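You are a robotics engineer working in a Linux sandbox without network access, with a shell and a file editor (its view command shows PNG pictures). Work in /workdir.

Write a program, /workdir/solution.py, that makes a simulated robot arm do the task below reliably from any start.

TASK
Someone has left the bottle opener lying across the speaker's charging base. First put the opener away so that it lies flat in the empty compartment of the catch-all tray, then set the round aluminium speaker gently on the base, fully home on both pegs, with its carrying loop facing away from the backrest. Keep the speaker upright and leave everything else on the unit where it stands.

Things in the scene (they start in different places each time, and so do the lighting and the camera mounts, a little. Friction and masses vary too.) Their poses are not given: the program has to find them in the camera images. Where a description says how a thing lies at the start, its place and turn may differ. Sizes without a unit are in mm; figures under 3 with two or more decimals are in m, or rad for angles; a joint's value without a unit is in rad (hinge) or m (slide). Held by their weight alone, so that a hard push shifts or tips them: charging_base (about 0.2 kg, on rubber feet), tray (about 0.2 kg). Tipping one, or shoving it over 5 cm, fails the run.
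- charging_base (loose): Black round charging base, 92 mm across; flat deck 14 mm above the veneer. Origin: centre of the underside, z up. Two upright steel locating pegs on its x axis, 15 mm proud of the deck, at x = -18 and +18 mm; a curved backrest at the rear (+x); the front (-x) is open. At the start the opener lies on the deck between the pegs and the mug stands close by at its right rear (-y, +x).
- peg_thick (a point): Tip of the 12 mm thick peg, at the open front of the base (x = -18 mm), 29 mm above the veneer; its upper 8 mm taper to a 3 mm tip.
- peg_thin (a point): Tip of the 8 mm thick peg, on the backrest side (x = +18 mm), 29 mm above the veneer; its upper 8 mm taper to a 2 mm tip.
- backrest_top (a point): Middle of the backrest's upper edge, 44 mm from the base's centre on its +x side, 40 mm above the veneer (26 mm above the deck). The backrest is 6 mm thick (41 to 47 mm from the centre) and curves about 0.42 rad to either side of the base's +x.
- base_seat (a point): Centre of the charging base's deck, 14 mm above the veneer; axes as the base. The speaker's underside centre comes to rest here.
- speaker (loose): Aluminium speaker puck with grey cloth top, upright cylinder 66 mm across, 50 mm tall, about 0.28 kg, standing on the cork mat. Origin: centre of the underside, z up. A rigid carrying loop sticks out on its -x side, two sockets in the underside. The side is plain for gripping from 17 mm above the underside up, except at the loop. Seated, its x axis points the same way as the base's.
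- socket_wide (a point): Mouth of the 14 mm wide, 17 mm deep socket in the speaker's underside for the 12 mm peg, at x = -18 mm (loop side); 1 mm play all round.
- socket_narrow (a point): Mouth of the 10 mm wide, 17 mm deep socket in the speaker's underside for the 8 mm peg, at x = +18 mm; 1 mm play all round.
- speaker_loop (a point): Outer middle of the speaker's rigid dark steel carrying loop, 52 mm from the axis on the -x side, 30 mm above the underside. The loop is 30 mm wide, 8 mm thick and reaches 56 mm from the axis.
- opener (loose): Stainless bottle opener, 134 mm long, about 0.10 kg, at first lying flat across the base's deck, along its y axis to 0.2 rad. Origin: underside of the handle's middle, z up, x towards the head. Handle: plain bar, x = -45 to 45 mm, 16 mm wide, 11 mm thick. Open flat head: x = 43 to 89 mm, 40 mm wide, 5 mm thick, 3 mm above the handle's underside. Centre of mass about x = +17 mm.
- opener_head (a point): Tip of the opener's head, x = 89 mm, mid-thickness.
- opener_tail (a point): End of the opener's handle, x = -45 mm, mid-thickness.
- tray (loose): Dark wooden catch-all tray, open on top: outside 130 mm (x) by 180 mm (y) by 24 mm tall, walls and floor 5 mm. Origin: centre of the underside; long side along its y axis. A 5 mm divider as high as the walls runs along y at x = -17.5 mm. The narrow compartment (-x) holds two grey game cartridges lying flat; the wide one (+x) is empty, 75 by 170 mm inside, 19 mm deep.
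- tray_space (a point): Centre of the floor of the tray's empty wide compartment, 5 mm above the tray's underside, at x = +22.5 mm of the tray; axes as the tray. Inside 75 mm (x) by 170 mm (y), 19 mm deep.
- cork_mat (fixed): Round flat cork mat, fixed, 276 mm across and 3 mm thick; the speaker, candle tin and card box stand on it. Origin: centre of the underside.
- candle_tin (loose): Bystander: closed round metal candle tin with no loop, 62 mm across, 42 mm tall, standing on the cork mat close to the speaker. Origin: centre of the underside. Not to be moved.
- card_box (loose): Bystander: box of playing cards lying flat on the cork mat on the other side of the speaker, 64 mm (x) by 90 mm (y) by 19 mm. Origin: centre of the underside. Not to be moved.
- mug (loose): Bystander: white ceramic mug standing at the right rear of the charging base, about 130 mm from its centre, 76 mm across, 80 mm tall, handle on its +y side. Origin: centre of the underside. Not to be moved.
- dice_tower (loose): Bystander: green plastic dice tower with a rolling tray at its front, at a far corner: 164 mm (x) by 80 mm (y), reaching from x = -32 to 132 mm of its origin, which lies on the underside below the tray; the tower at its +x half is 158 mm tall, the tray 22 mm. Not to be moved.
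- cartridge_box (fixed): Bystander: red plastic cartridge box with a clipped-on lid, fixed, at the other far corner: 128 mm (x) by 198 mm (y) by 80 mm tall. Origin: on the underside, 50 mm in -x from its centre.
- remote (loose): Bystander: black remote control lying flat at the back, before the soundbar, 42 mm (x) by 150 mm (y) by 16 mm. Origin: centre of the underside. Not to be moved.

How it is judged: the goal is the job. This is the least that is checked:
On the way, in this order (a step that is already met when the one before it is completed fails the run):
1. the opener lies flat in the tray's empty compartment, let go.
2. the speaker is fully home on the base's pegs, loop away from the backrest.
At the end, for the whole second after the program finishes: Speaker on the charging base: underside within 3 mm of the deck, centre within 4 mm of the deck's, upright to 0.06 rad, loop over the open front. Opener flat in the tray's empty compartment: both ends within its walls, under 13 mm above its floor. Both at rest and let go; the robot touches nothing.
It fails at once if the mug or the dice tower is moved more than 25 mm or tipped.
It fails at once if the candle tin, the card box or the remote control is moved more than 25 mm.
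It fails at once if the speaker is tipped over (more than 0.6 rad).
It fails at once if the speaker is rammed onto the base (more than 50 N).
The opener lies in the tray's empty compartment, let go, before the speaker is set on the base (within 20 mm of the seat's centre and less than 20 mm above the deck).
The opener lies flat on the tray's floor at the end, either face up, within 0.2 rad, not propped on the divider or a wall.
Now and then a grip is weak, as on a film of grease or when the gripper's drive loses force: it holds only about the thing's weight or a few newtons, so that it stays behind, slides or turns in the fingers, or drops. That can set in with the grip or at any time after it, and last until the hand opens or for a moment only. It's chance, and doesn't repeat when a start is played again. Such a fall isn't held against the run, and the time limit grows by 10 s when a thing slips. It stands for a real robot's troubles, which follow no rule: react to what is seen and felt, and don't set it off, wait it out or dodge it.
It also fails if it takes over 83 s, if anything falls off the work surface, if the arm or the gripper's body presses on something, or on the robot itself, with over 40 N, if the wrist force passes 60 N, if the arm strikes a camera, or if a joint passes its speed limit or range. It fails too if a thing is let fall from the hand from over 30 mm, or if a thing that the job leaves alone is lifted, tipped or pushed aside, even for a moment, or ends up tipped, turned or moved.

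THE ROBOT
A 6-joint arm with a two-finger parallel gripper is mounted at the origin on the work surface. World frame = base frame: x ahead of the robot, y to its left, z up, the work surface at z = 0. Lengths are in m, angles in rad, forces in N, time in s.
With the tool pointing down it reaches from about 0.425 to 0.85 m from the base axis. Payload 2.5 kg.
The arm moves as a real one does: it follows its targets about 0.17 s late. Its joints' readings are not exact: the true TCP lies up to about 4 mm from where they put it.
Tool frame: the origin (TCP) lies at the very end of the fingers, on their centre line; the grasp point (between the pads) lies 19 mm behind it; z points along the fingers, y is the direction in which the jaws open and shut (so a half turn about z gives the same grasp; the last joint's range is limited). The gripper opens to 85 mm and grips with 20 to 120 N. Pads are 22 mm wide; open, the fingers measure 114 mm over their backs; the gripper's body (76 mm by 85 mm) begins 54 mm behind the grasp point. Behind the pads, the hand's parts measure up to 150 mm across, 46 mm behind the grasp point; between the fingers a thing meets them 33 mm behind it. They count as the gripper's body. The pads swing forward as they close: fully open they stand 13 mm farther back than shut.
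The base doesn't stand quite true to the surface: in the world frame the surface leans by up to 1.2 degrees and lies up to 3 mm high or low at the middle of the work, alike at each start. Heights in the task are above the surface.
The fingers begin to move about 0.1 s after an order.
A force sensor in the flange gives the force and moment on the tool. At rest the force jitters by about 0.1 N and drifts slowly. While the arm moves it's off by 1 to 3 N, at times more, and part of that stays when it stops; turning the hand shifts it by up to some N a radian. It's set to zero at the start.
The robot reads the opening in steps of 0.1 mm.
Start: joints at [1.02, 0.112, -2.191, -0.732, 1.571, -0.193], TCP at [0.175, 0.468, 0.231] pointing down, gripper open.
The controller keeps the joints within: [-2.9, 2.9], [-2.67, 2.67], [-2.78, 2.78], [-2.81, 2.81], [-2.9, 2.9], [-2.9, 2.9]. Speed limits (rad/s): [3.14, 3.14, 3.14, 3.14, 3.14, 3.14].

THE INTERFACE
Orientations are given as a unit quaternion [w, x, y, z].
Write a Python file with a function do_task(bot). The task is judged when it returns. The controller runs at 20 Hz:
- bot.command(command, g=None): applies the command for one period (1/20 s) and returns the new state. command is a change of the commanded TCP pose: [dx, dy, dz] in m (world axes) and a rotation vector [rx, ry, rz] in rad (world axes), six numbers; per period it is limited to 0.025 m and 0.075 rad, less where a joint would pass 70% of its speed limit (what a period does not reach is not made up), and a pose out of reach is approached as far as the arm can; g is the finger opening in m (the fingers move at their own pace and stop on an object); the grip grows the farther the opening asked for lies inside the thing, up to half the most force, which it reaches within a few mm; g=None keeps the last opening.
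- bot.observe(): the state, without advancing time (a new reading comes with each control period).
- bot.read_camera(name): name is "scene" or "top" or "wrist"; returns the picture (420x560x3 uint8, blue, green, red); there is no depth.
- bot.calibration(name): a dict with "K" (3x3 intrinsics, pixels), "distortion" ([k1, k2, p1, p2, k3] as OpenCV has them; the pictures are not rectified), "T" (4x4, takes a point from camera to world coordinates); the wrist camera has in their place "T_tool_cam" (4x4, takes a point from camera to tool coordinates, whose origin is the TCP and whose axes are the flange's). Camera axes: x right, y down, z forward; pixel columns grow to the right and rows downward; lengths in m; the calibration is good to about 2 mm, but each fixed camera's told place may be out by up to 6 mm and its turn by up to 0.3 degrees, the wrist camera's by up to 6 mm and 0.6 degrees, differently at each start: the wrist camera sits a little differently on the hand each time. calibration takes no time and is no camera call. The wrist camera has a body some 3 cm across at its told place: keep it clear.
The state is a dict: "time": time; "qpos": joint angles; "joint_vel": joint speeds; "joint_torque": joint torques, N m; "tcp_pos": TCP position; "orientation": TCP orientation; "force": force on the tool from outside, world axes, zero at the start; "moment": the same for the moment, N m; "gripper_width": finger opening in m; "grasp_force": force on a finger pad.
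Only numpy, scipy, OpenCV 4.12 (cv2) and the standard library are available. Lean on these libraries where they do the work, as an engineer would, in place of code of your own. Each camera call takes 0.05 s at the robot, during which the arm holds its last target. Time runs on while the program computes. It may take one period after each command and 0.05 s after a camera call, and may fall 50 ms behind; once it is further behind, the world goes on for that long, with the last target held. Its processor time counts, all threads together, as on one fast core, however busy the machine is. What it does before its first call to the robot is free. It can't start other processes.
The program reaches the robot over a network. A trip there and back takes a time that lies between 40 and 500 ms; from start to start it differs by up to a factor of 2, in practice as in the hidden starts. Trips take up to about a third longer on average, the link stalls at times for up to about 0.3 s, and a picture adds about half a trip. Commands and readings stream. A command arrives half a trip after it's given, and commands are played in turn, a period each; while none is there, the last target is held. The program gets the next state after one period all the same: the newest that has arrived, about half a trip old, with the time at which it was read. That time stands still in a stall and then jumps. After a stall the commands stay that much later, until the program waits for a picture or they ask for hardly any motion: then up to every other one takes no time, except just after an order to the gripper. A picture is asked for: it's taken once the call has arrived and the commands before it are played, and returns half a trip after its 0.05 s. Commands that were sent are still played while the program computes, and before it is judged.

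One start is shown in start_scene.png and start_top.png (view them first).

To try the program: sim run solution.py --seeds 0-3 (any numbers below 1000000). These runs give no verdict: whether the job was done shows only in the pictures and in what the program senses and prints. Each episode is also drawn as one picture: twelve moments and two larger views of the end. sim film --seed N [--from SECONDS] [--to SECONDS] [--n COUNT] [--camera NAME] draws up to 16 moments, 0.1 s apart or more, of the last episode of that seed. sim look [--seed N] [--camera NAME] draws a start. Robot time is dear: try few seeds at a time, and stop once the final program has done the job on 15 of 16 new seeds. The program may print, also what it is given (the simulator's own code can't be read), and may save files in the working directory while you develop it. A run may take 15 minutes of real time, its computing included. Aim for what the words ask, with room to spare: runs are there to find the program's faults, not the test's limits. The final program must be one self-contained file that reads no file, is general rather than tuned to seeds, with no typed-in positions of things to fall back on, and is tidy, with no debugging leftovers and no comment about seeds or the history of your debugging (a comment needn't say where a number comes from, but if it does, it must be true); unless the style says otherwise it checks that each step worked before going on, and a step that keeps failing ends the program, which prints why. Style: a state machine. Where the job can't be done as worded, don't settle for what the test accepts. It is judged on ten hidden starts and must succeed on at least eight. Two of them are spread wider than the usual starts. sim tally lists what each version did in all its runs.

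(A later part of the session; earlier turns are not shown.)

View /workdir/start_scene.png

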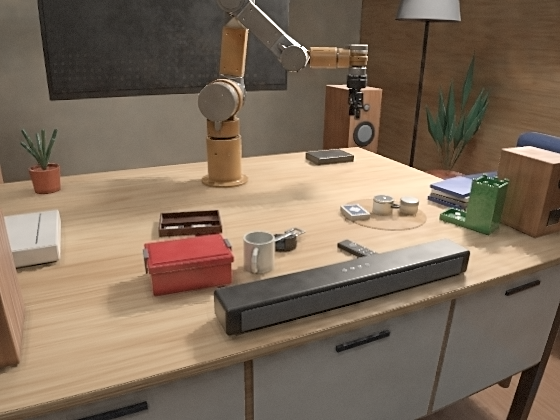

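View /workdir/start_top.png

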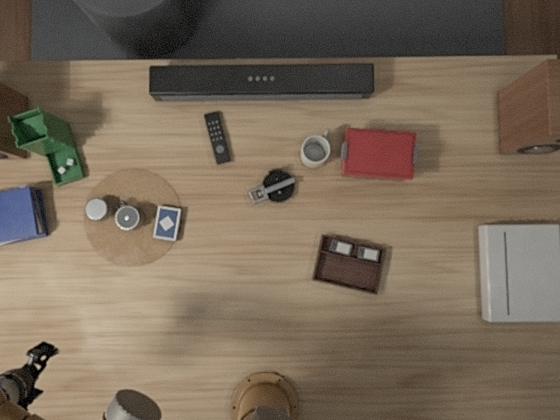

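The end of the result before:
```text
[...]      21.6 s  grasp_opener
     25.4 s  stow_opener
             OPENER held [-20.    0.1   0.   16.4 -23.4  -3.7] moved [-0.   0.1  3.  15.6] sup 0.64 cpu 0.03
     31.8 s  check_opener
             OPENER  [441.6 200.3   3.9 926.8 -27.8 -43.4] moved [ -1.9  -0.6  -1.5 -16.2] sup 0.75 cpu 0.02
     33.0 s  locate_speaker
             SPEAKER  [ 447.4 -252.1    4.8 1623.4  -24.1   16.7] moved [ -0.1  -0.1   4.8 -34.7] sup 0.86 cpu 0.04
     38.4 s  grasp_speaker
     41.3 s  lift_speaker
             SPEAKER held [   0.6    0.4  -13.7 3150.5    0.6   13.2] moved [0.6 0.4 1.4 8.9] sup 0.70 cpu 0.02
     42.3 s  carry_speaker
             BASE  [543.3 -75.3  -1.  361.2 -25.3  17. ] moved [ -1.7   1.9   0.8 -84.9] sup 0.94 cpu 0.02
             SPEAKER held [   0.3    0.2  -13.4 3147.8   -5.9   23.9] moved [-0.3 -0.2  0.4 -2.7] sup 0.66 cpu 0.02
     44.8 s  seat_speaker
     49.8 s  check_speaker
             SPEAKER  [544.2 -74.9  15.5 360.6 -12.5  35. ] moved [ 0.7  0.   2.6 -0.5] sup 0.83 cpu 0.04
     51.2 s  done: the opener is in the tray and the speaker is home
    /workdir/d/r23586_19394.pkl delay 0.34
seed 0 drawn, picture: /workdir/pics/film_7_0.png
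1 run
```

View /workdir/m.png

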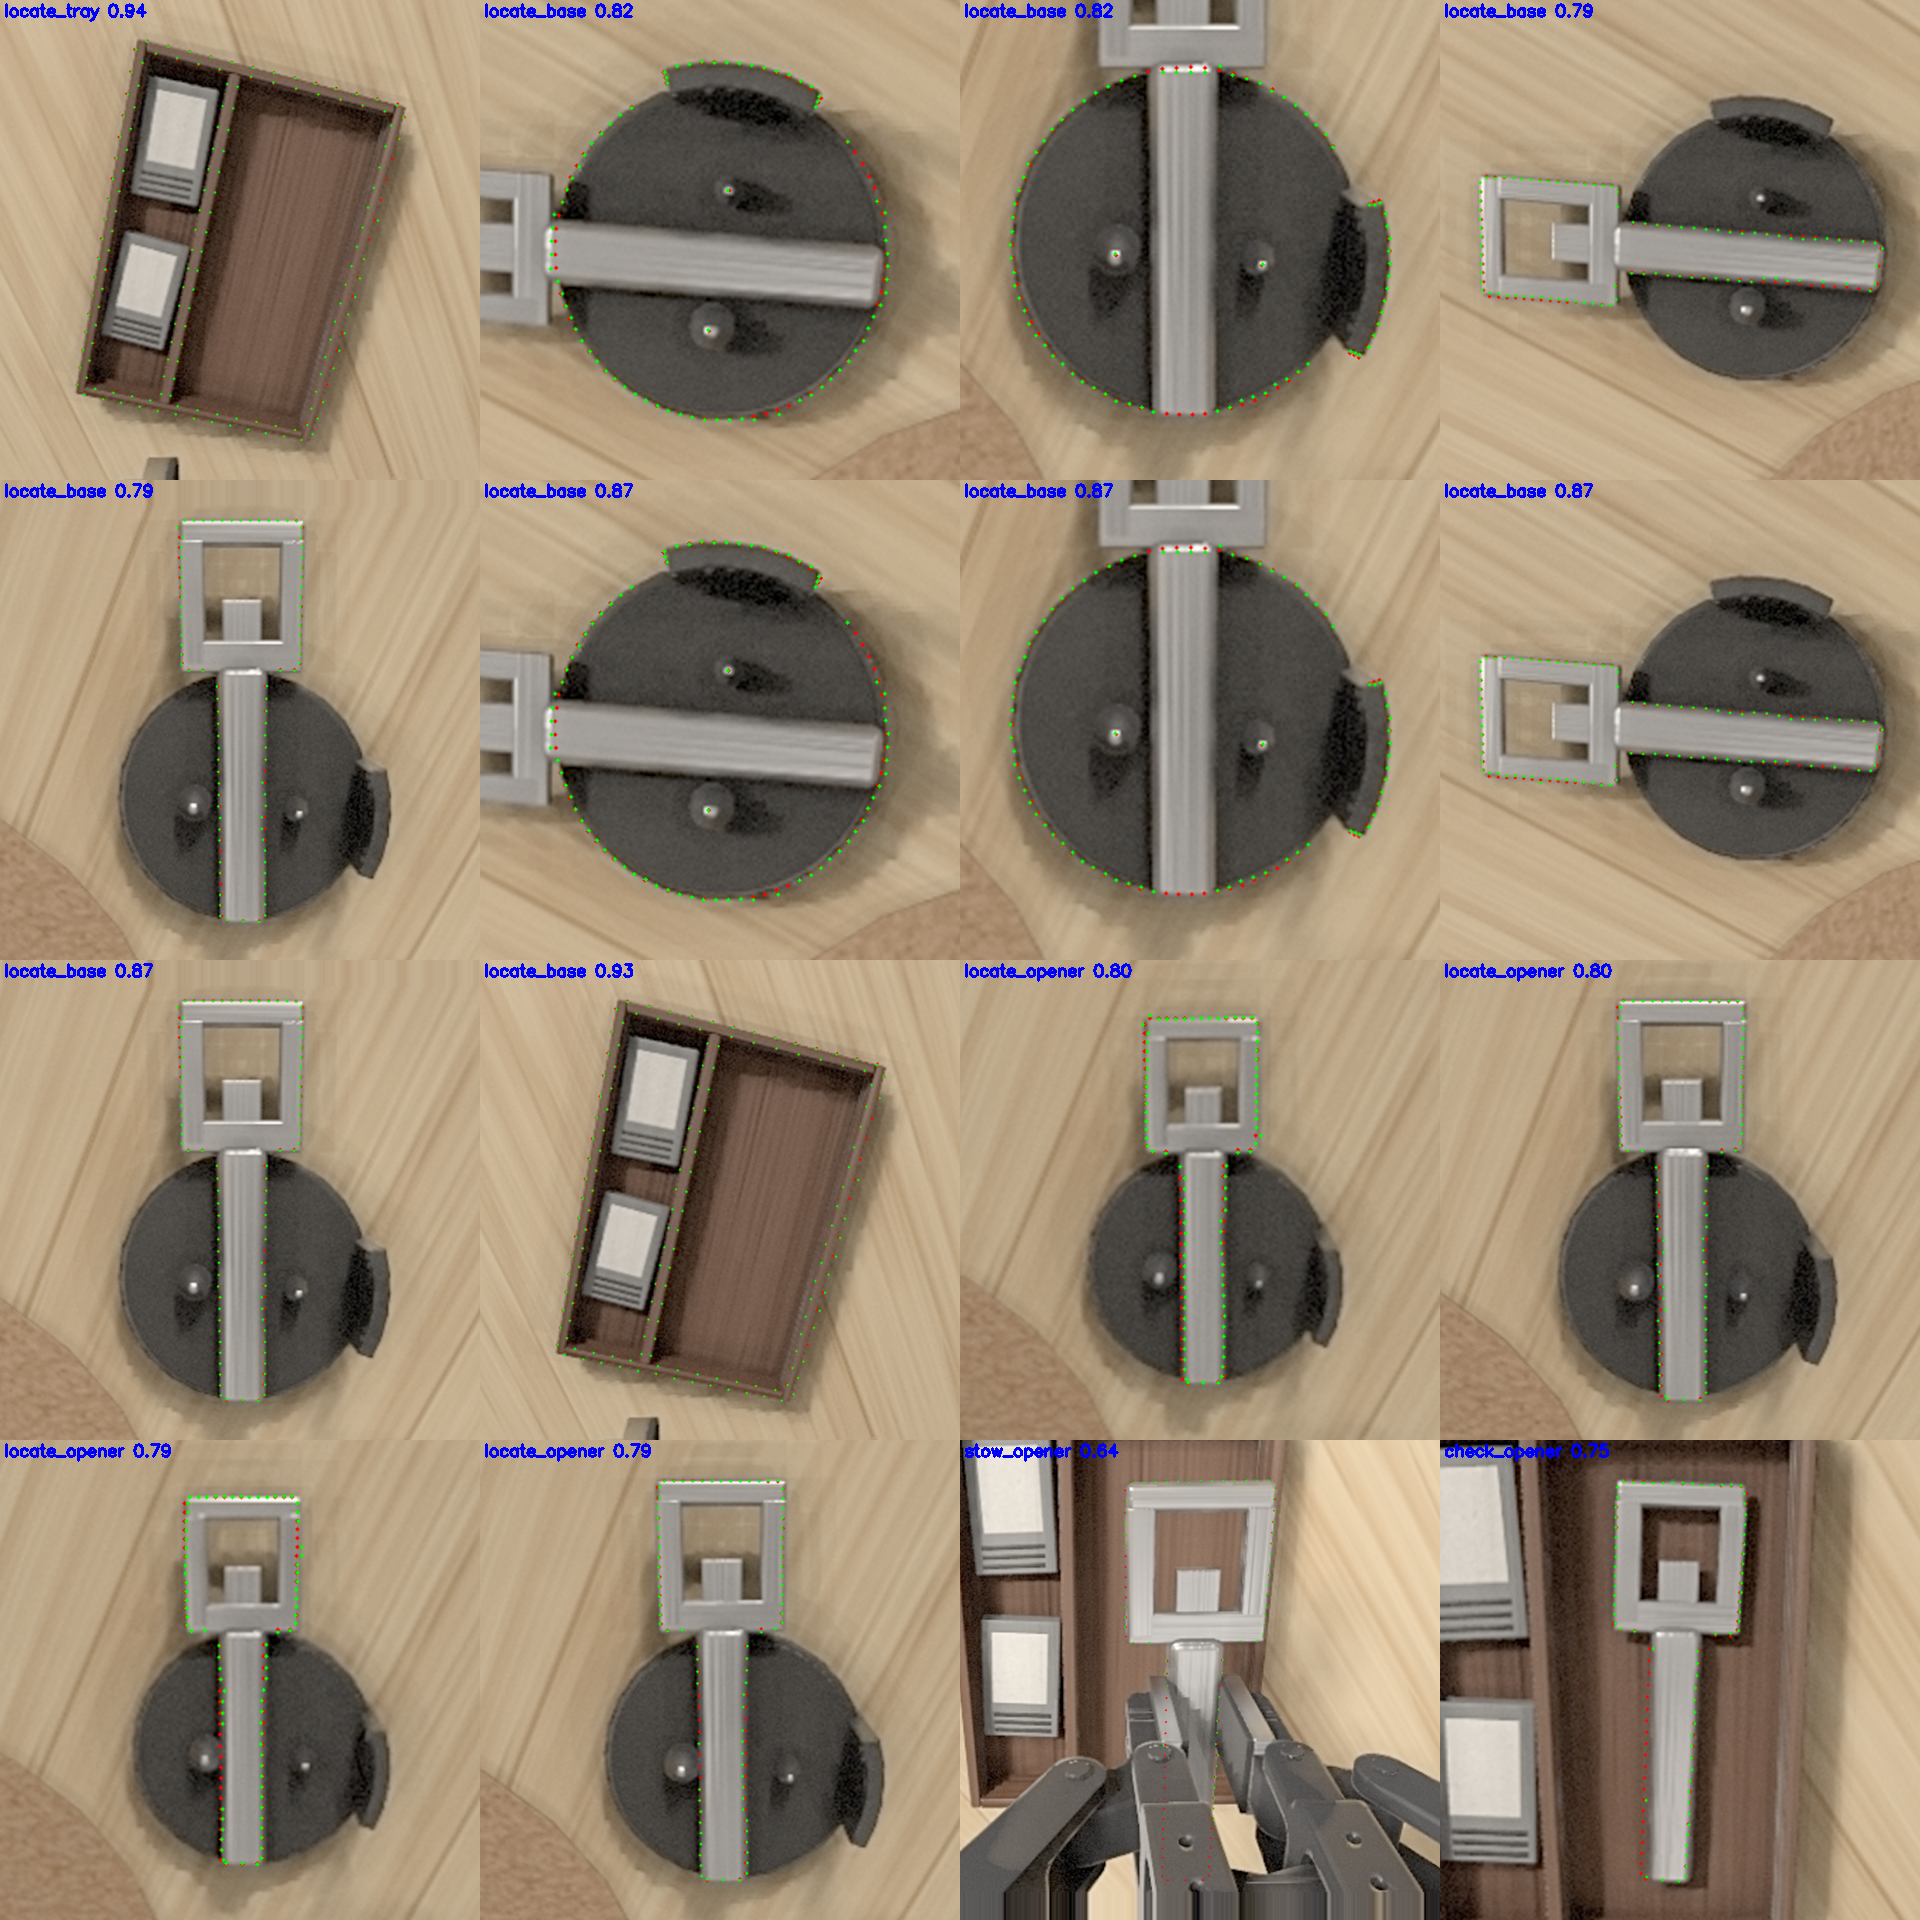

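```bash
cd /workdir; python3 show.py -1 opener 10.1 11.3; echo; python3 show.py -1 opener 17 18.8; echo;python3 show.py -1 opener 24.5 26.2 2; echo; python3 show.py -1 stow 29 31.5 2;echo; python3 show.py -1 speaker 40 42.4 2; echo; python3 show.py -1 seat 46.4 49.6
```

View /workdir/m2.png

View /workdir/pics/film_7_0.png

```text
10.12 grasp_opener [534.3 -52.4  14.9] [0.  0.2 0.4] F [-7.8 -0.9  0. ] w 32.0 gf 0 None
10.18 grasp_opener [534.3 -52.4  14.9] [0.1 0.2 0.3] F [-7.7 -1.2  0. ] w 32.0 gf 0 0.0
10.24 grasp_opener [534.3 -52.4  14.9] [0.2 0.1 0.3] F [-7.7 -1.3  0.3] w 32.0 gf 0 0.0
10.29 grasp_opener [534.3 -52.4  14.9] [0.1 0.1 0.3] F [-7.7 -1.6  0.1] w 32.0 gf 0 0.0
10.32 grasp_opener [534.3 -52.4  14.9] [0.1 0.2 0.3] F [-7.9 -1.3  0.3] w 32.0 gf 0 0.0
10.38 grasp_opener [534.3 -52.4  14.9] [0.1 0.1 0.3] F [-7.7 -1.4  0.3] w 27.3 gf 0 0.0
10.44 grasp_opener [534.3 -52.4  14.9] [0.1 0.2 0.3] F [-7.8 -1.2  0.2] w 17.5 gf 0 0.0
10.48 grasp_opener [534.3 -52.4  14.9] [0.4 0.2 0.6] F [-7.6 -1.  -0.9] w 14.0 gf 61 0.0
10.54 grasp_opener [534.3 -52.4  14.9] [0.4 0.2 0.5] F [-8.1 -0.2  0.9] w 14.0 gf 61 None
10.57 grasp_opener [534.3 -52.4  14.9] [0.4 0.2 0.5] F [-8.8 -0.4  3.8] w 14.0 gf 61 None
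10.64 grasp_opener [534.3 -52.4  14.9] [0.4 0.1 0.5] F [-8.8 -0.4  3.3] w 14.0 gf 61 None
10.69 grasp_opener [534.3 -52.4  14.9] [0.4 0.1 0.5] F [-7.9 -0.7  2.4] w 14.0 gf 61 None
10.73 stow_opener [534.3 -52.4  14.9] [0.3 0.1 0.5] F [-7.5 -1.3 -1. ] w 15.3 gf 28 None
10.78 stow_opener [534.3 -52.4  16.7] [ 0.2  0.1 -1.5] F [-8.1 -0.9  0.2] w 15.8 gf 7 None
10.83 stow_opener [534.3 -52.4  20.2] [ 0.2  0.1 -5.1] F [-7.8 -1.2  0.6] w 15.8 gf 7 None
10.89 stow_opener [534.3 -52.4  23.8] [ 0.2  0.1 -8.7] F [-7.2 -1.1  0.3] w 15.8 gf 7 None
10.93 stow_opener [534.3 -52.4  27.4] [ -0.1   0.2 -12.1] F [-7.7 -1.3 -2.2] w 15.8 gf 7 None
10.99 stow_opener [534.3 -52.4  30.9] [ -0.3   0.2 -13.8] F [-7.7 -1.2 -2.1] w 15.8 gf 7 None
11.04 stow_opener [534.3 -52.4  34.5] [ -0.1   0.1 -14.5] F [-8.1 -2.1 -0.9] w 15.8 gf 6 None
11.09 stow_opener [534.3 -52.4  38.1] [  0.1   0.  -14.8] F [-8.6 -2.2 -1.3] w 15.8 gf 4 None
11.14 stow_opener [534.3 -52.4  39.9] [  0.2   0.1 -13.1] F [-8.8 -1.2 -0.3] w 13.0 gf 0 None
11.18 stow_opener [534.3 -52.4  41.2] [  0.5   0.1 -11.2] F [-8.  -1.2 -1.4] w 6.3 gf 0 None

17.04 grasp_opener [533.1 -53.9  15.9] [-0.3 -0.   3.4] F [-7.9 -1.6  0.9] w 32.0 gf 0 None
17.07 grasp_opener [533.1 -53.9  15.1] [-0.3 -0.   3.7] F [-7.5 -1.   0.8] w 32.0 gf 0 None
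17.12 grasp_opener [533.  -53.9  14.3] [-0.3  0.   3.7] F [-7.9 -1.5  0.7] w 32.0 gf 0 None
17.18 grasp_opener [533.  -53.9  13.4] [-0.3 -0.   3.6] F [-8.  -1.2 -0.3] w 32.0 gf 0 None
17.24 grasp_opener [533. -54.  13.] [-0.3 -0.   3. ] F [-8.  -1.8 -0.1] w 32.0 gf 0 None
17.28 grasp_opener [533. -54.  13.] [-0.3 -0.1  2.3] F [-7.6 -1.6 -0.3] w 32.0 gf 0 None
17.34 grasp_opener [533. -54.  13.] [-0.3 -0.1  1.4] F [-7.7 -2.  -0.5] w 32.0 gf 0 None
17.37 grasp_opener [533. -54.  13.] [-0.3 -0.1  0.9] F [-7.7 -2.1 -0.4] w 32.0 gf 0 None
17.43 grasp_opener [533. -54.  13.] [-0.2 -0.1  0.7] F [-13.9  -1.    9.2] w 32.0 gf 5 None
17.48 grasp_opener [533. -54.  13.] [ 0.1 -0.1  0.7] F [-14.5  -0.8  10.3] w 32.0 gf 5 None
17.53 grasp_opener [533.  -54.   13.7] [ 0.3 -0.2 -0.1] F [-14.6  -0.8  10.6] w 32.0 gf 6 None
17.57 grasp_opener [533.  -54.   14.7] [ 0.3 -0.2 -1.1] F [-14.8  -0.5  10.5] w 32.0 gf 6 None
17.63 grasp_opener [533.  -54.   16.7] [ 0.4 -0.2 -3. ] F [-14.6  -0.5  10.1] w 32.0 gf 6 None
17.69 grasp_opener [533.  -54.   17.7] [ 0.4 -0.2 -4. ] F [-14.5  -0.5  10. ] w 32.0 gf 6 0.0
17.73 grasp_opener [533.  -54.   17.7] [ 0.3 -0.2 -4. ] F [-11.4  -1.1   3.6] w 32.0 gf 3 0.0
17.79 grasp_opener [533.  -54.   17.7] [ 0.2 -0.3 -3.5] F [-8.4 -1.7 -0.9] w 32.0 gf 0 0.0
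17.84 grasp_opener [533.  -54.   17.7] [ 0.4 -0.3 -2.5] F [-8.1 -1.  -0.5] w 31.4 gf 0 0.0
17.88 grasp_opener [533.  -54.   17.7] [ 0.4 -0.3 -1.9] F [-7.8 -1.2 -0.9] w 26.1 gf 0 0.0
17.94 grasp_opener [533.  -54.   17.7] [ 0.4 -0.2 -1.3] F [-7.1 -1.  -0. ] w 17.5 gf 0 0.0
17.99 grasp_opener [533.  -54.   17.7] [ 0.3 -0.2 -0.9] F [-7.3 -1.  -1.1] w 13.9 gf 61 0.0
18.03 grasp_opener [533.  -54.   17.7] [ 0.1 -0.2 -1. ] F [-6.5 -1.6 -0.3] w 13.9 gf 61 None
18.09 grasp_opener [533.  -54.   17.7] [-0.1 -0.1 -1. ] F [-6.4 -1.3 -0.7] w 13.9 gf 61 None
18.13 grasp_opener [533.  -54.   17.7] [-0.2  0.  -1. ] F [-6.3 -0.7 -0.1] w 13.9 gf 61 None
18.18 grasp_opener [533.  -54.   17.7] [-0.3  0.  -1. ] F [-6.3 -1.1 -1.4] w 13.9 gf 61 None
18.22 stow_opener [533.  -54.   17.7] [-0.3  0.  -1. ] F [-6.7 -1.2 -1.7] w 15.4 gf 19 None
18.28 stow_opener [533.  -54.   19.5] [-0.3  0.  -2.7] F [-6.9 -1.2 -0.9] w 15.9 gf 3 None
18.33 stow_opener [533. -54.  23.] [-0.3 -0.1 -6.1] F [-6.9 -1.8 -0.8] w 15.9 gf 3 None
18.38 stow_opener [533.  -54.   26.6] [-0.3 -0.  -9.6] F [-6.6 -1.2 -0.6] w 15.9 gf 3 None
18.38 stow_opener [533.  -54.   30.2] [ -0.3  -0.  -13.1] F [-6.6 -1.2 -0.6] w 15.9 gf 3 None
18.49 stow_opener [533.  -54.   33.8] [ -0.6   0.1 -13.6] F [-6.2 -0.6 -0.8] w 15.9 gf 2 None
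18.54 stow_opener [533.  -54.   37.3] [ -0.4  -0.  -14.3] F [-7.2 -0.6 -0.2] w 15.9 gf 2 None
18.57 stow_opener [533.  -54.   40.9] [ -0.3  -0.2 -15.9] F [-7.8 -1.4  0.4] w 15.9 gf 1 None
18.64 stow_opener [533.  -54.   42.7] [ -0.3  -0.3 -14.4] F [-8.3 -1.  -0.8] w 7.9 gf 0 None

24.65 grasp_opener [530.8 -54.6  12.4] [-0.3 -0.1  1.4] F [-9.6 -0.7  3.7] w 32.0 gf 2 None
24.75 grasp_opener [530.8 -54.6  12.4] [ 0.4 -0.1  1.2] F [-16.4   1.3  14.1] w 32.0 gf 7 None
24.84 grasp_opener [530.8 -54.6  14.7] [ 0.7 -0.2 -1.1] F [-16.6   1.6  16.8] w 32.0 gf 8 None
24.95 grasp_opener [530.8 -54.6  17.7] [ 0.7 -0.3 -4.1] F [-15.4   1.   13.8] w 32.0 gf 7 0.0
25.04 grasp_opener [530.8 -54.6  17.7] [ 0.4 -0.3 -3.7] F [-8.1 -2.  -0.8] w 32.0 gf 0 0.0
25.15 grasp_opener [530.8 -54.6  17.7] [ 0.3 -0.2 -2. ] F [-7.7 -1.2 -0.7] w 24.8 gf 0 0.0
25.25 grasp_opener [530.8 -54.6  17.7] [ 0.2 -0.1 -1.2] F [-7.5 -1.7 -1.1] w 13.9 gf 60 0.0
25.35 grasp_opener [530.8 -54.6  17.7] [-0.2 -0.  -1.2] F [-7.2 -1.1 -1.4] w 13.9 gf 60 None
25.43 grasp_opener [530.8 -54.6  17.7] [-0.3 -0.1 -1.1] F [-6.6 -1.  -1.3] w 13.9 gf 60 None
25.54 stow_opener [530.8 -54.6  19.5] [-0.5 -0.  -2.9] F [-7.  -1.1 -1.4] w 13.9 gf 60 None
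25.62 stow_opener [530.8 -54.6  26.7] [-0.6  0.  -9.9] F [-6.8 -1.2 -1.5] w 13.9 gf 60 None
25.74 stow_opener [530.8 -54.6  33.8] [ -1.1   0.2 -14.5] F [-7.3 -0.5 -1.9] w 13.9 gf 60 None
25.78 stow_opener [530.8 -54.6  40.9] [ -0.9   0.1 -19.4] F [-7.6 -0.8 -1.5] w 13.9 gf 60 None
25.78 stow_opener [530.8 -54.6  43.9] [ -0.9   0.1 -22.3] F [-7.6 -0.8 -1.5] w 13.9 gf 60 None
26.03 stow_opener [530.8 -54.6  55.8] [  0.3  -0.3 -17.9] F [-7.4 -1.1 -0.5] w 13.9 gf 60 None
26.15 stow_opener [530.8 -54.6  72.1] [ -0.5  -0.1 -32.2] F [-7.9 -2.1 -2.4] w 13.9 gf 60 None

29.05 stow_opener [453.3 217.1  19.7] [-1.1 -0.2  0.6] F [ 1.7 -0.3 -2.2] w 13.9 gf 60 None
29.16 stow_opener [453.3 217.1  19.7] [-0.5 -0.1 -0.3] F [ 2.1 -1.2 -1. ] w 13.9 gf 60 None
29.25 stow_opener [453.3 217.1  19.7] [-0.2 -0.  -0.4] F [ 1.5 -0.8 -1.4] w 13.9 gf 60 None
29.35 stow_opener [453.3 217.1  19.7] [-0.2 -0.  -0.4] F [ 1.9 -0.7 -1. ] w 13.9 gf 60 None
29.46 stow_opener [453.3 217.1  18.9] [-0.3  0.   0.3] F [ 1.7 -0.6 -1.6] w 13.9 gf 60 None
29.56 stow_opener [453.3 217.1  17.7] [-0.3  0.   1.2] F [ 1.4 -0.5 -1.5] w 13.9 gf 60 None
29.66 stow_opener [453.3 217.1  16.6] [-0.2  0.   1.7] F [ 2.1 -0.9 -1.8] w 13.9 gf 60 None
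29.74 stow_opener [453.3 217.1  15.5] [-0.3  0.   1.9] F [ 2.5  0.  -1.5] w 13.9 gf 60 None
29.86 stow_opener [453.3 217.1  14.3] [-0.4  0.   1.7] F [ 2.   0.1 -1.1] w 13.9 gf 60 None
29.96 stow_opener [453.3 217.1  13.2] [-0.4  0.   1.7] F [ 1.6  0.2 -1. ] w 13.9 gf 60 None
30.05 stow_opener [453.3 217.   12.1] [-0.4  0.   1.8] F [ 2.3 -0.6 -1.3] w 13.9 gf 60 None
30.15 stow_opener [453.3 217.   10.9] [-0.4  0.   1.8] F [ 2.  -0.3 -0.7] w 13.9 gf 60 None
30.15 stow_opener [453.3 217.    9.8] [-0.4  0.1  2.9] F [ 2.  -0.3 -0.7] w 13.9 gf 60 None
30.34 stow_opener [453.3 217.    8.7] [-0.4  0.1  1.9] F [ 2.5 -0.3 -1.4] w 13.9 gf 60 None
30.46 stow_opener [453.3 217.    7.5] [-0.5  0.1  2.2] F [ 2.5 -0.6 -1.2] w 13.9 gf 60 None
30.55 stow_opener [453.3 217.    6.4] [-0.4  0.1  2.9] F [ 2.3 -1.  -1.2] w 13.9 gf 60 None
30.66 stow_opener [453.3 217.    5.3] [-0.2  0.1  3.1] F [ 1.8 -0.6  1.1] w 13.9 gf 60 None
30.74 stow_opener [453.3 217.    4.1] [0.  0.2 3.6] F [0.7 0.2 3.6] w 13.9 gf 61 None
30.86 stow_opener [453.3 217.    8.1] [ 0.7  0.3 -1. ] F [ 0.3 -0.9  9.8] w 13.9 gf 61 0.028
30.93 stow_opener [453.3 217.    8.1] [ 1.5  0.4 -1.1] F [-1.1 -1.3 14.3] w 13.9 gf 62 0.028
31.06 stow_opener [453.3 217.    8.1] [ 2.1  0.6 -1. ] F [ 1.7 -0.8 10.5] w 13.9 gf 61 0.028
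31.16 stow_opener [453.3 217.    8.1] [ 0.2  0.3 -2. ] F [ 1.8 -0.2 -0.6] w 24.8 gf 0 None
31.25 stow_opener [453.3 217.    8.1] [ 0.1  0.2 -1.5] F [ 2.9 -0.5 -0.7] w 28.0 gf 0 None
31.36 stow_opener [453.3 217.    8.1] [-0.2  0.2 -1.2] F [ 2.5 -0.5 -0.3] w 28.0 gf 0 None
31.43 stow_opener [453.3 217.    8.1] [-0.3  0.2 -1.1] F [ 2.5 -0.6 -0.5] w 28.0 gf 0 None

40.09 grasp_speake [ 448.1 -251.3   41.1] [-0.2  0.6 11.2] F [ -0.7 -19.3   0. ] w 80.0 gf 0 None
40.18 grasp_speake [ 448.  -251.4   35.4] [-0.1  0.6 11.8] F [  0.5 -18.5   0.3] w 80.0 gf 0 None
40.28 grasp_speake [ 447.9 -251.5   29.8] [-0.1  0.6 11.9] F [ -0.2 -18.4   1.1] w 80.0 gf 0 None
40.39 grasp_speake [ 447.8 -251.7   24.2] [-0.   0.5 11.5] F [ -0.5 -18.7   0.6] w 80.0 gf 0 None
40.48 grasp_speake [ 447.7 -251.8   20. ] [-0.   0.5 11.1] F [  0.4 -18.8   0.1] w 80.0 gf 0 None
40.59 grasp_speake [ 447.7 -251.8   20. ] [-0.2  0.4  4.6] F [  0.6 -18.8  -0. ] w 80.0 gf 0 None
40.68 grasp_speake [ 447.7 -251.8   20. ] [-0.5  0.6  1.2] F [  0.3 -19.4   0.5] w 80.0 gf 0 None
40.79 grasp_speake [ 447.7 -251.8   20. ] [-0.3  0.3  0.2] F [ -0.3 -18.5   0.1] w 80.0 gf 0 None
40.87 grasp_speake [ 447.7 -251.8   20. ] [-0.2  0.2  0.1] F [ -0.7 -18.    0.2] w 80.0 gf 0 0.051000000000000004
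40.98 grasp_speake [ 447.7 -251.8   20. ] [-0.1  0.2  0. ] F [ -0.7 -18.4   0.4] w 80.0 gf 0 0.051000000000000004
41.09 grasp_speake [ 447.7 -251.8   20. ] [-0.2  0.2 -0.1] F [ -0.9 -20.    1.1] w 67.5 gf 1 0.051000000000000004
41.18 grasp_speake [ 447.7 -251.8   20. ] [ 0.6 -0.1  0.6] F [  1.3 -17.9   3. ] w 64.5 gf 69 None
41.28 grasp_speake [ 447.7 -251.8   20. ] [ 0.6 -0.1  0.6] F [  0.5 -17.6   5.9] w 64.5 gf 69 None
41.38 lift_speaker [ 447.7 -251.8   20. ] [ 0.6 -0.1  0.6] F [  0.7 -18.    4.2] w 64.5 gf 69 None
41.49 lift_speaker [ 447.8 -251.7   23.6] [ 0.6 -0.2 -3. ] F [  0.2 -17.3   6.4] w 64.5 gf 69 None
41.59 lift_speaker [ 447.8 -251.6   28.4] [ 0.4 -0.3 -7.8] F [  2.6 -19.5   1.7] w 64.5 gf 69 None
41.68 lift_speaker [ 447.9 -251.5   32. ] [ -1.3   0.8 -11. ] F [ -0.9 -18.7  -4.5] w 64.5 gf 69 None
41.79 lift_speaker [ 447.9 -251.5   32. ] [-1.1  0.6 -5.9] F [ -0.5 -19.3  -3.3] w 64.5 gf 69 None
41.88 lift_speaker [ 447.9 -251.5   32. ] [-0.3  0.1 -2.4] F [  0.7 -18.8  -2.7] w 64.5 gf 69 None
41.98 lift_speaker [ 447.9 -251.5   32. ] [-0.5  0.1 -1.1] F [  0.3 -19.2  -3.7] w 64.5 gf 69 None
42.09 lift_speaker [ 447.9 -251.5   32. ] [-0.6  0.2 -0.9] F [  0.3 -19.3  -4.3] w 64.5 gf 69 None
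42.38 carry_speake [ 447.9 -251.5   33.8] [-0.5  0.1 -2.4] F [ -0.1 -19.5  -4.1] w 64.5 gf 69 None

46.42 seat_speaker [544.5 -73.6  46.3] [-0.9  1.   1.7] F [-11.7 -13.9  -5.1] w 64.5 gf 68 None
46.47 seat_speaker [544.5 -73.6  46.3] [-0.4  0.8  1. ] F [-10.5 -14.2  -4.5] w 64.5 gf 68 None
46.53 seat_speaker [544.5 -73.6  46.3] [0.4 0.5 0.9] F [-10.8 -15.   -3.3] w 64.5 gf 68 None
46.58 seat_speaker [544.5 -73.6  46.3] [0.7 0.5 0.9] F [-10.1 -14.7  -2.9] w 64.5 gf 68 None
46.63 seat_speaker [544.5 -73.6  46.3] [0.8 0.4 0.9] F [-10.4 -14.6  -2.8] w 64.5 gf 68 None
46.67 seat_speaker [544.5 -73.6  46.3] [0.7 0.5 0.8] F [-10.6 -14.4  -3.2] w 64.5 gf 68 None
46.73 seat_speaker [544.5 -73.6  46.3] [0.8 0.5 0.7] F [-10.5 -14.4  -3.3] w 64.5 gf 68 None
46.77 seat_speaker [544.5 -73.6  46. ] [0.8 0.4 1. ] F [-10.5 -14.5  -3.1] w 64.5 gf 68 None
46.83 seat_speaker [544.5 -73.6  45.4] [0.7 0.5 1.5] F [-10.2 -14.7  -3. ] w 64.5 gf 68 None
46.88 seat_speaker [544.5 -73.6  44.8] [0.7 0.5 1.9] F [-10.3 -14.4  -2.8] w 64.5 gf 68 None
46.92 seat_speaker [544.5 -73.6  44.2] [0.7 0.5 2.3] F [-10.5 -14.3  -2.6] w 64.5 gf 68 None
46.98 seat_speaker [544.5 -73.7  43.7] [0.7 0.5 2.5] F [-10.6 -13.9  -3.3] w 64.5 gf 68 None
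47.02 seat_speaker [544.5 -73.7  43.1] [0.7 0.5 2.6] F [-10.4 -14.2  -3.2] w 64.5 gf 68 None
47.08 seat_speaker [544.5 -73.7  42.5] [0.7 0.5 2.6] F [-10.8 -13.9  -2.9] w 64.5 gf 68 None
47.10 seat_speaker [544.5 -73.7  41.9] [0.6 0.5 2.9] F [-10.6 -13.6  -2.9] w 64.5 gf 68 None
47.16 seat_speaker [544.4 -73.7  41.3] [0.6 0.5 2.8] F [-10.3 -13.9  -2.4] w 64.5 gf 68 None
47.23 seat_speaker [544.4 -73.7  40.8] [0.6 0.5 2.6] F [-10.9 -14.1  -3.2] w 64.5 gf 68 None
47.27 seat_speaker [544.4 -73.7  40.2] [0.5 0.6 2.8] F [-11.1 -13.7  -2.7] w 64.5 gf 68 None
47.33 seat_speaker [544.4 -73.8  39.6] [0.5 0.6 2.8] F [-11.2 -13.9  -2.5] w 64.5 gf 68 None
47.37 seat_speaker [544.4 -73.8  39. ] [0.6 0.5 3.1] F [-10.8 -14.4  -2.5] w 64.5 gf 68 None
47.43 seat_speaker [544.4 -73.8  38.4] [0.6 0.5 3. ] F [-10.6 -14.2  -3. ] w 64.5 gf 68 None
47.47 seat_speaker [544.4 -73.8  37.9] [0.6 0.6 3.2] F [-11.1 -14.6  -3.1] w 64.5 gf 68 None
47.53 seat_speaker [544.4 -73.8  37.3] [0.6 0.5 3. ] F [-10.5 -14.9  -3.6] w 64.5 gf 68 None
47.58 seat_speaker [544.4 -73.8  36.7] [0.6 0.6 3.1] F [-10.6 -14.4  -3.2] w 64.5 gf 68 None
47.63 seat_speaker [544.4 -73.8  36.1] [0.6 0.5 3. ] F [-10.8 -14.6  -3.4] w 64.5 gf 68 None
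47.67 seat_speaker [544.3 -73.9  35.6] [0.6 0.6 3.1] F [-10.8 -14.7  -2.6] w 64.5 gf 68 None
47.73 seat_speaker [544.3 -73.9  35. ] [0.6 0.5 3.1] F [-11.5 -14.7  -2.9] w 64.5 gf 68 None
47.77 seat_speaker [544.3 -73.9  34.4] [0.6 0.6 3.1] F [-11.3 -14.7  -3.1] w 64.5 gf 68 None
47.83 seat_speaker [544.3 -73.9  33.8] [0.6 0.5 3.1] F [-10.3 -14.4  -3. ] w 64.5 gf 68 None
47.88 seat_speaker [544.3 -73.9  33.2] [0.6 0.5 3.1] F [-10.3 -13.7  -2.7] w 64.5 gf 68 None
47.92 seat_speaker [544.3 -73.9  32.7] [0.6 0.5 3.2] F [ -9.9 -14.4  -3.1] w 64.5 gf 68 None
47.98 seat_speaker [544.3 -73.9  32.1] [0.6 0.4 3.1] F [-10.2 -14.6  -3.3] w 64.5 gf 68 None
48.02 seat_speaker [544.3 -74.   31.5] [0.5 0.4 3.1] F [ -9.9 -14.8  -2.8] w 64.5 gf 68 None
48.08 seat_speaker [544.3 -74.   30.9] [0.5 0.4 3.1] F [-10.7 -14.9  -3.1] w 64.5 gf 68 None
48.11 seat_speaker [544.3 -74.   30.3] [0.6 0.4 3.3] F [-11.  -15.1  -3.5] w 64.5 gf 68 None
48.17 seat_speaker [544.3 -74.   29.8] [0.5 0.4 3.2] F [-11.6 -15.5  -3.2] w 64.5 gf 68 None
48.22 seat_speaker [544.2 -74.   29.2] [0.5 0.4 3.2] F [-11.2 -15.2  -3. ] w 64.5 gf 68 None
48.27 seat_speaker [544.2 -74.   28.6] [0.5 0.4 3.2] F [-11.6 -15.1  -2.4] w 64.5 gf 68 None
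48.33 seat_speaker [544.2 -74.   28. ] [0.6 0.4 3.2] F [-11.5 -15.7  -2.6] w 64.5 gf 68 None
48.36 seat_speaker [544.2 -74.1  27.5] [0.6 0.4 3.3] F [-11.4 -15.1  -2.5] w 64.5 gf 68 None
48.42 seat_speaker [544.2 -74.1  26.9] [0.6 0.4 3.2] F [-10.9 -14.8  -3. ] w 64.5 gf 68 None
48.48 seat_speaker [544.2 -74.1  26.3] [0.7 0.4 3.5] F [-14.1 -14.5   3.3] w 64.5 gf 69 None
48.53 seat_speaker [544.2 -74.1  25.7] [1.1 0.3 4. ] F [-17.  -14.1   8.4] w 64.5 gf 70 None
48.57 seat_speaker [544.2 -74.1  29.8] [ 1.5  0.3 -0.1] F [-17.3 -13.7  10.6] w 64.5 gf 70 None
48.63 seat_speaker [544.2 -74.1  29.8] [ 2.1  0.2 -0.1] F [-18.7 -13.   14.5] w 64.5 gf 70 None
48.66 seat_speaker [544.2 -74.1  29.8] [ 2.3  0.2 -0.1] F [-19.3 -12.2  16.5] w 64.5 gf 71 None
48.73 seat_speaker [544.2 -74.1  29.8] [ 2.4  0.1 -0.1] F [-18.2 -11.9  15. ] w 64.5 gf 71 None
48.76 seat_speaker [544.2 -74.1  29.8] [ 2.4  0.2 -0.1] F [-16.4 -12.4  11.2] w 64.5 gf 70 None
48.83 seat_speaker [544.2 -74.1  29.8] [2.2 0.1 0. ] F [-11.3 -13.6   2.4] w 64.5 gf 69 None
48.88 seat_speaker [544.2 -74.1  29.8] [2.1 0.1 0.1] F [ -9.8 -14.   -0.1] w 64.5 gf 69 None
48.91 seat_speaker [544.2 -74.1  29.8] [1.9 0.1 0.1] F [ -9.4 -14.5  -0.8] w 64.5 gf 69 0.08
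48.98 seat_speaker [544.2 -74.1  29.8] [1.7 0.2 0.1] F [ -9.4 -14.1  -1.3] w 64.5 gf 69 0.08
49.03 seat_speaker [544.2 -74.1  29.8] [1.4 0.3 0.1] F [ -9.4 -14.2  -1.1] w 64.5 gf 69 0.08
49.08 seat_speaker [544.2 -74.1  29.8] [ 1.2  0.4 -0. ] F [ -9.8 -14.4  -1.5] w 65.1 gf 38 0.08
49.13 seat_speaker [544.2 -74.1  29.8] [1.  0.4 0.1] F [-11.3 -14.    1. ] w 72.6 gf 0 0.08
49.18 seat_speaker [544.2 -74.1  29.8] [1.2 0.3 0.5] F [-11.3 -13.9   1.1] w 79.0 gf 0 0.08
49.23 seat_speaker [544.2 -74.1  29.8] [1.2 0.3 0.5] F [-11.1 -13.8   1. ] w 80.0 gf 0 0.08
49.28 seat_speaker [544.2 -74.1  29.8] [1.  0.3 0.4] F [-11.  -14.2   0.8] w 80.0 gf 0 None
49.33 seat_speaker [544.2 -74.1  29.8] [0.8 0.4 0.3] F [-10.7 -14.    1. ] w 80.0 gf 0 None
49.38 seat_speaker [544.2 -74.1  29.8] [0.7 0.4 0.3] F [-10.5 -14.2   0.8] w 80.0 gf 0 None
49.43 seat_speaker [544.2 -74.1  29.8] [0.7 0.4 0.3] F [-10.7 -14.3   0.7] w 80.0 gf 0 None
49.48 seat_speaker [544.2 -74.1  29.8] [0.7 0.4 0.3] F [-10.5 -14.2   0.9] w 80.0 gf 0 None
49.52 seat_speaker [544.2 -74.   32.7] [ 0.6  0.3 -2.7] F [-10.7 -14.2   0.6] w 80.0 gf 0 None
49.57 seat_speaker [544.3 -73.9  38.7] [ 0.5  0.2 -8.6] F [-10.6 -14.2   0.6] w 80.0 gf 0 None
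```

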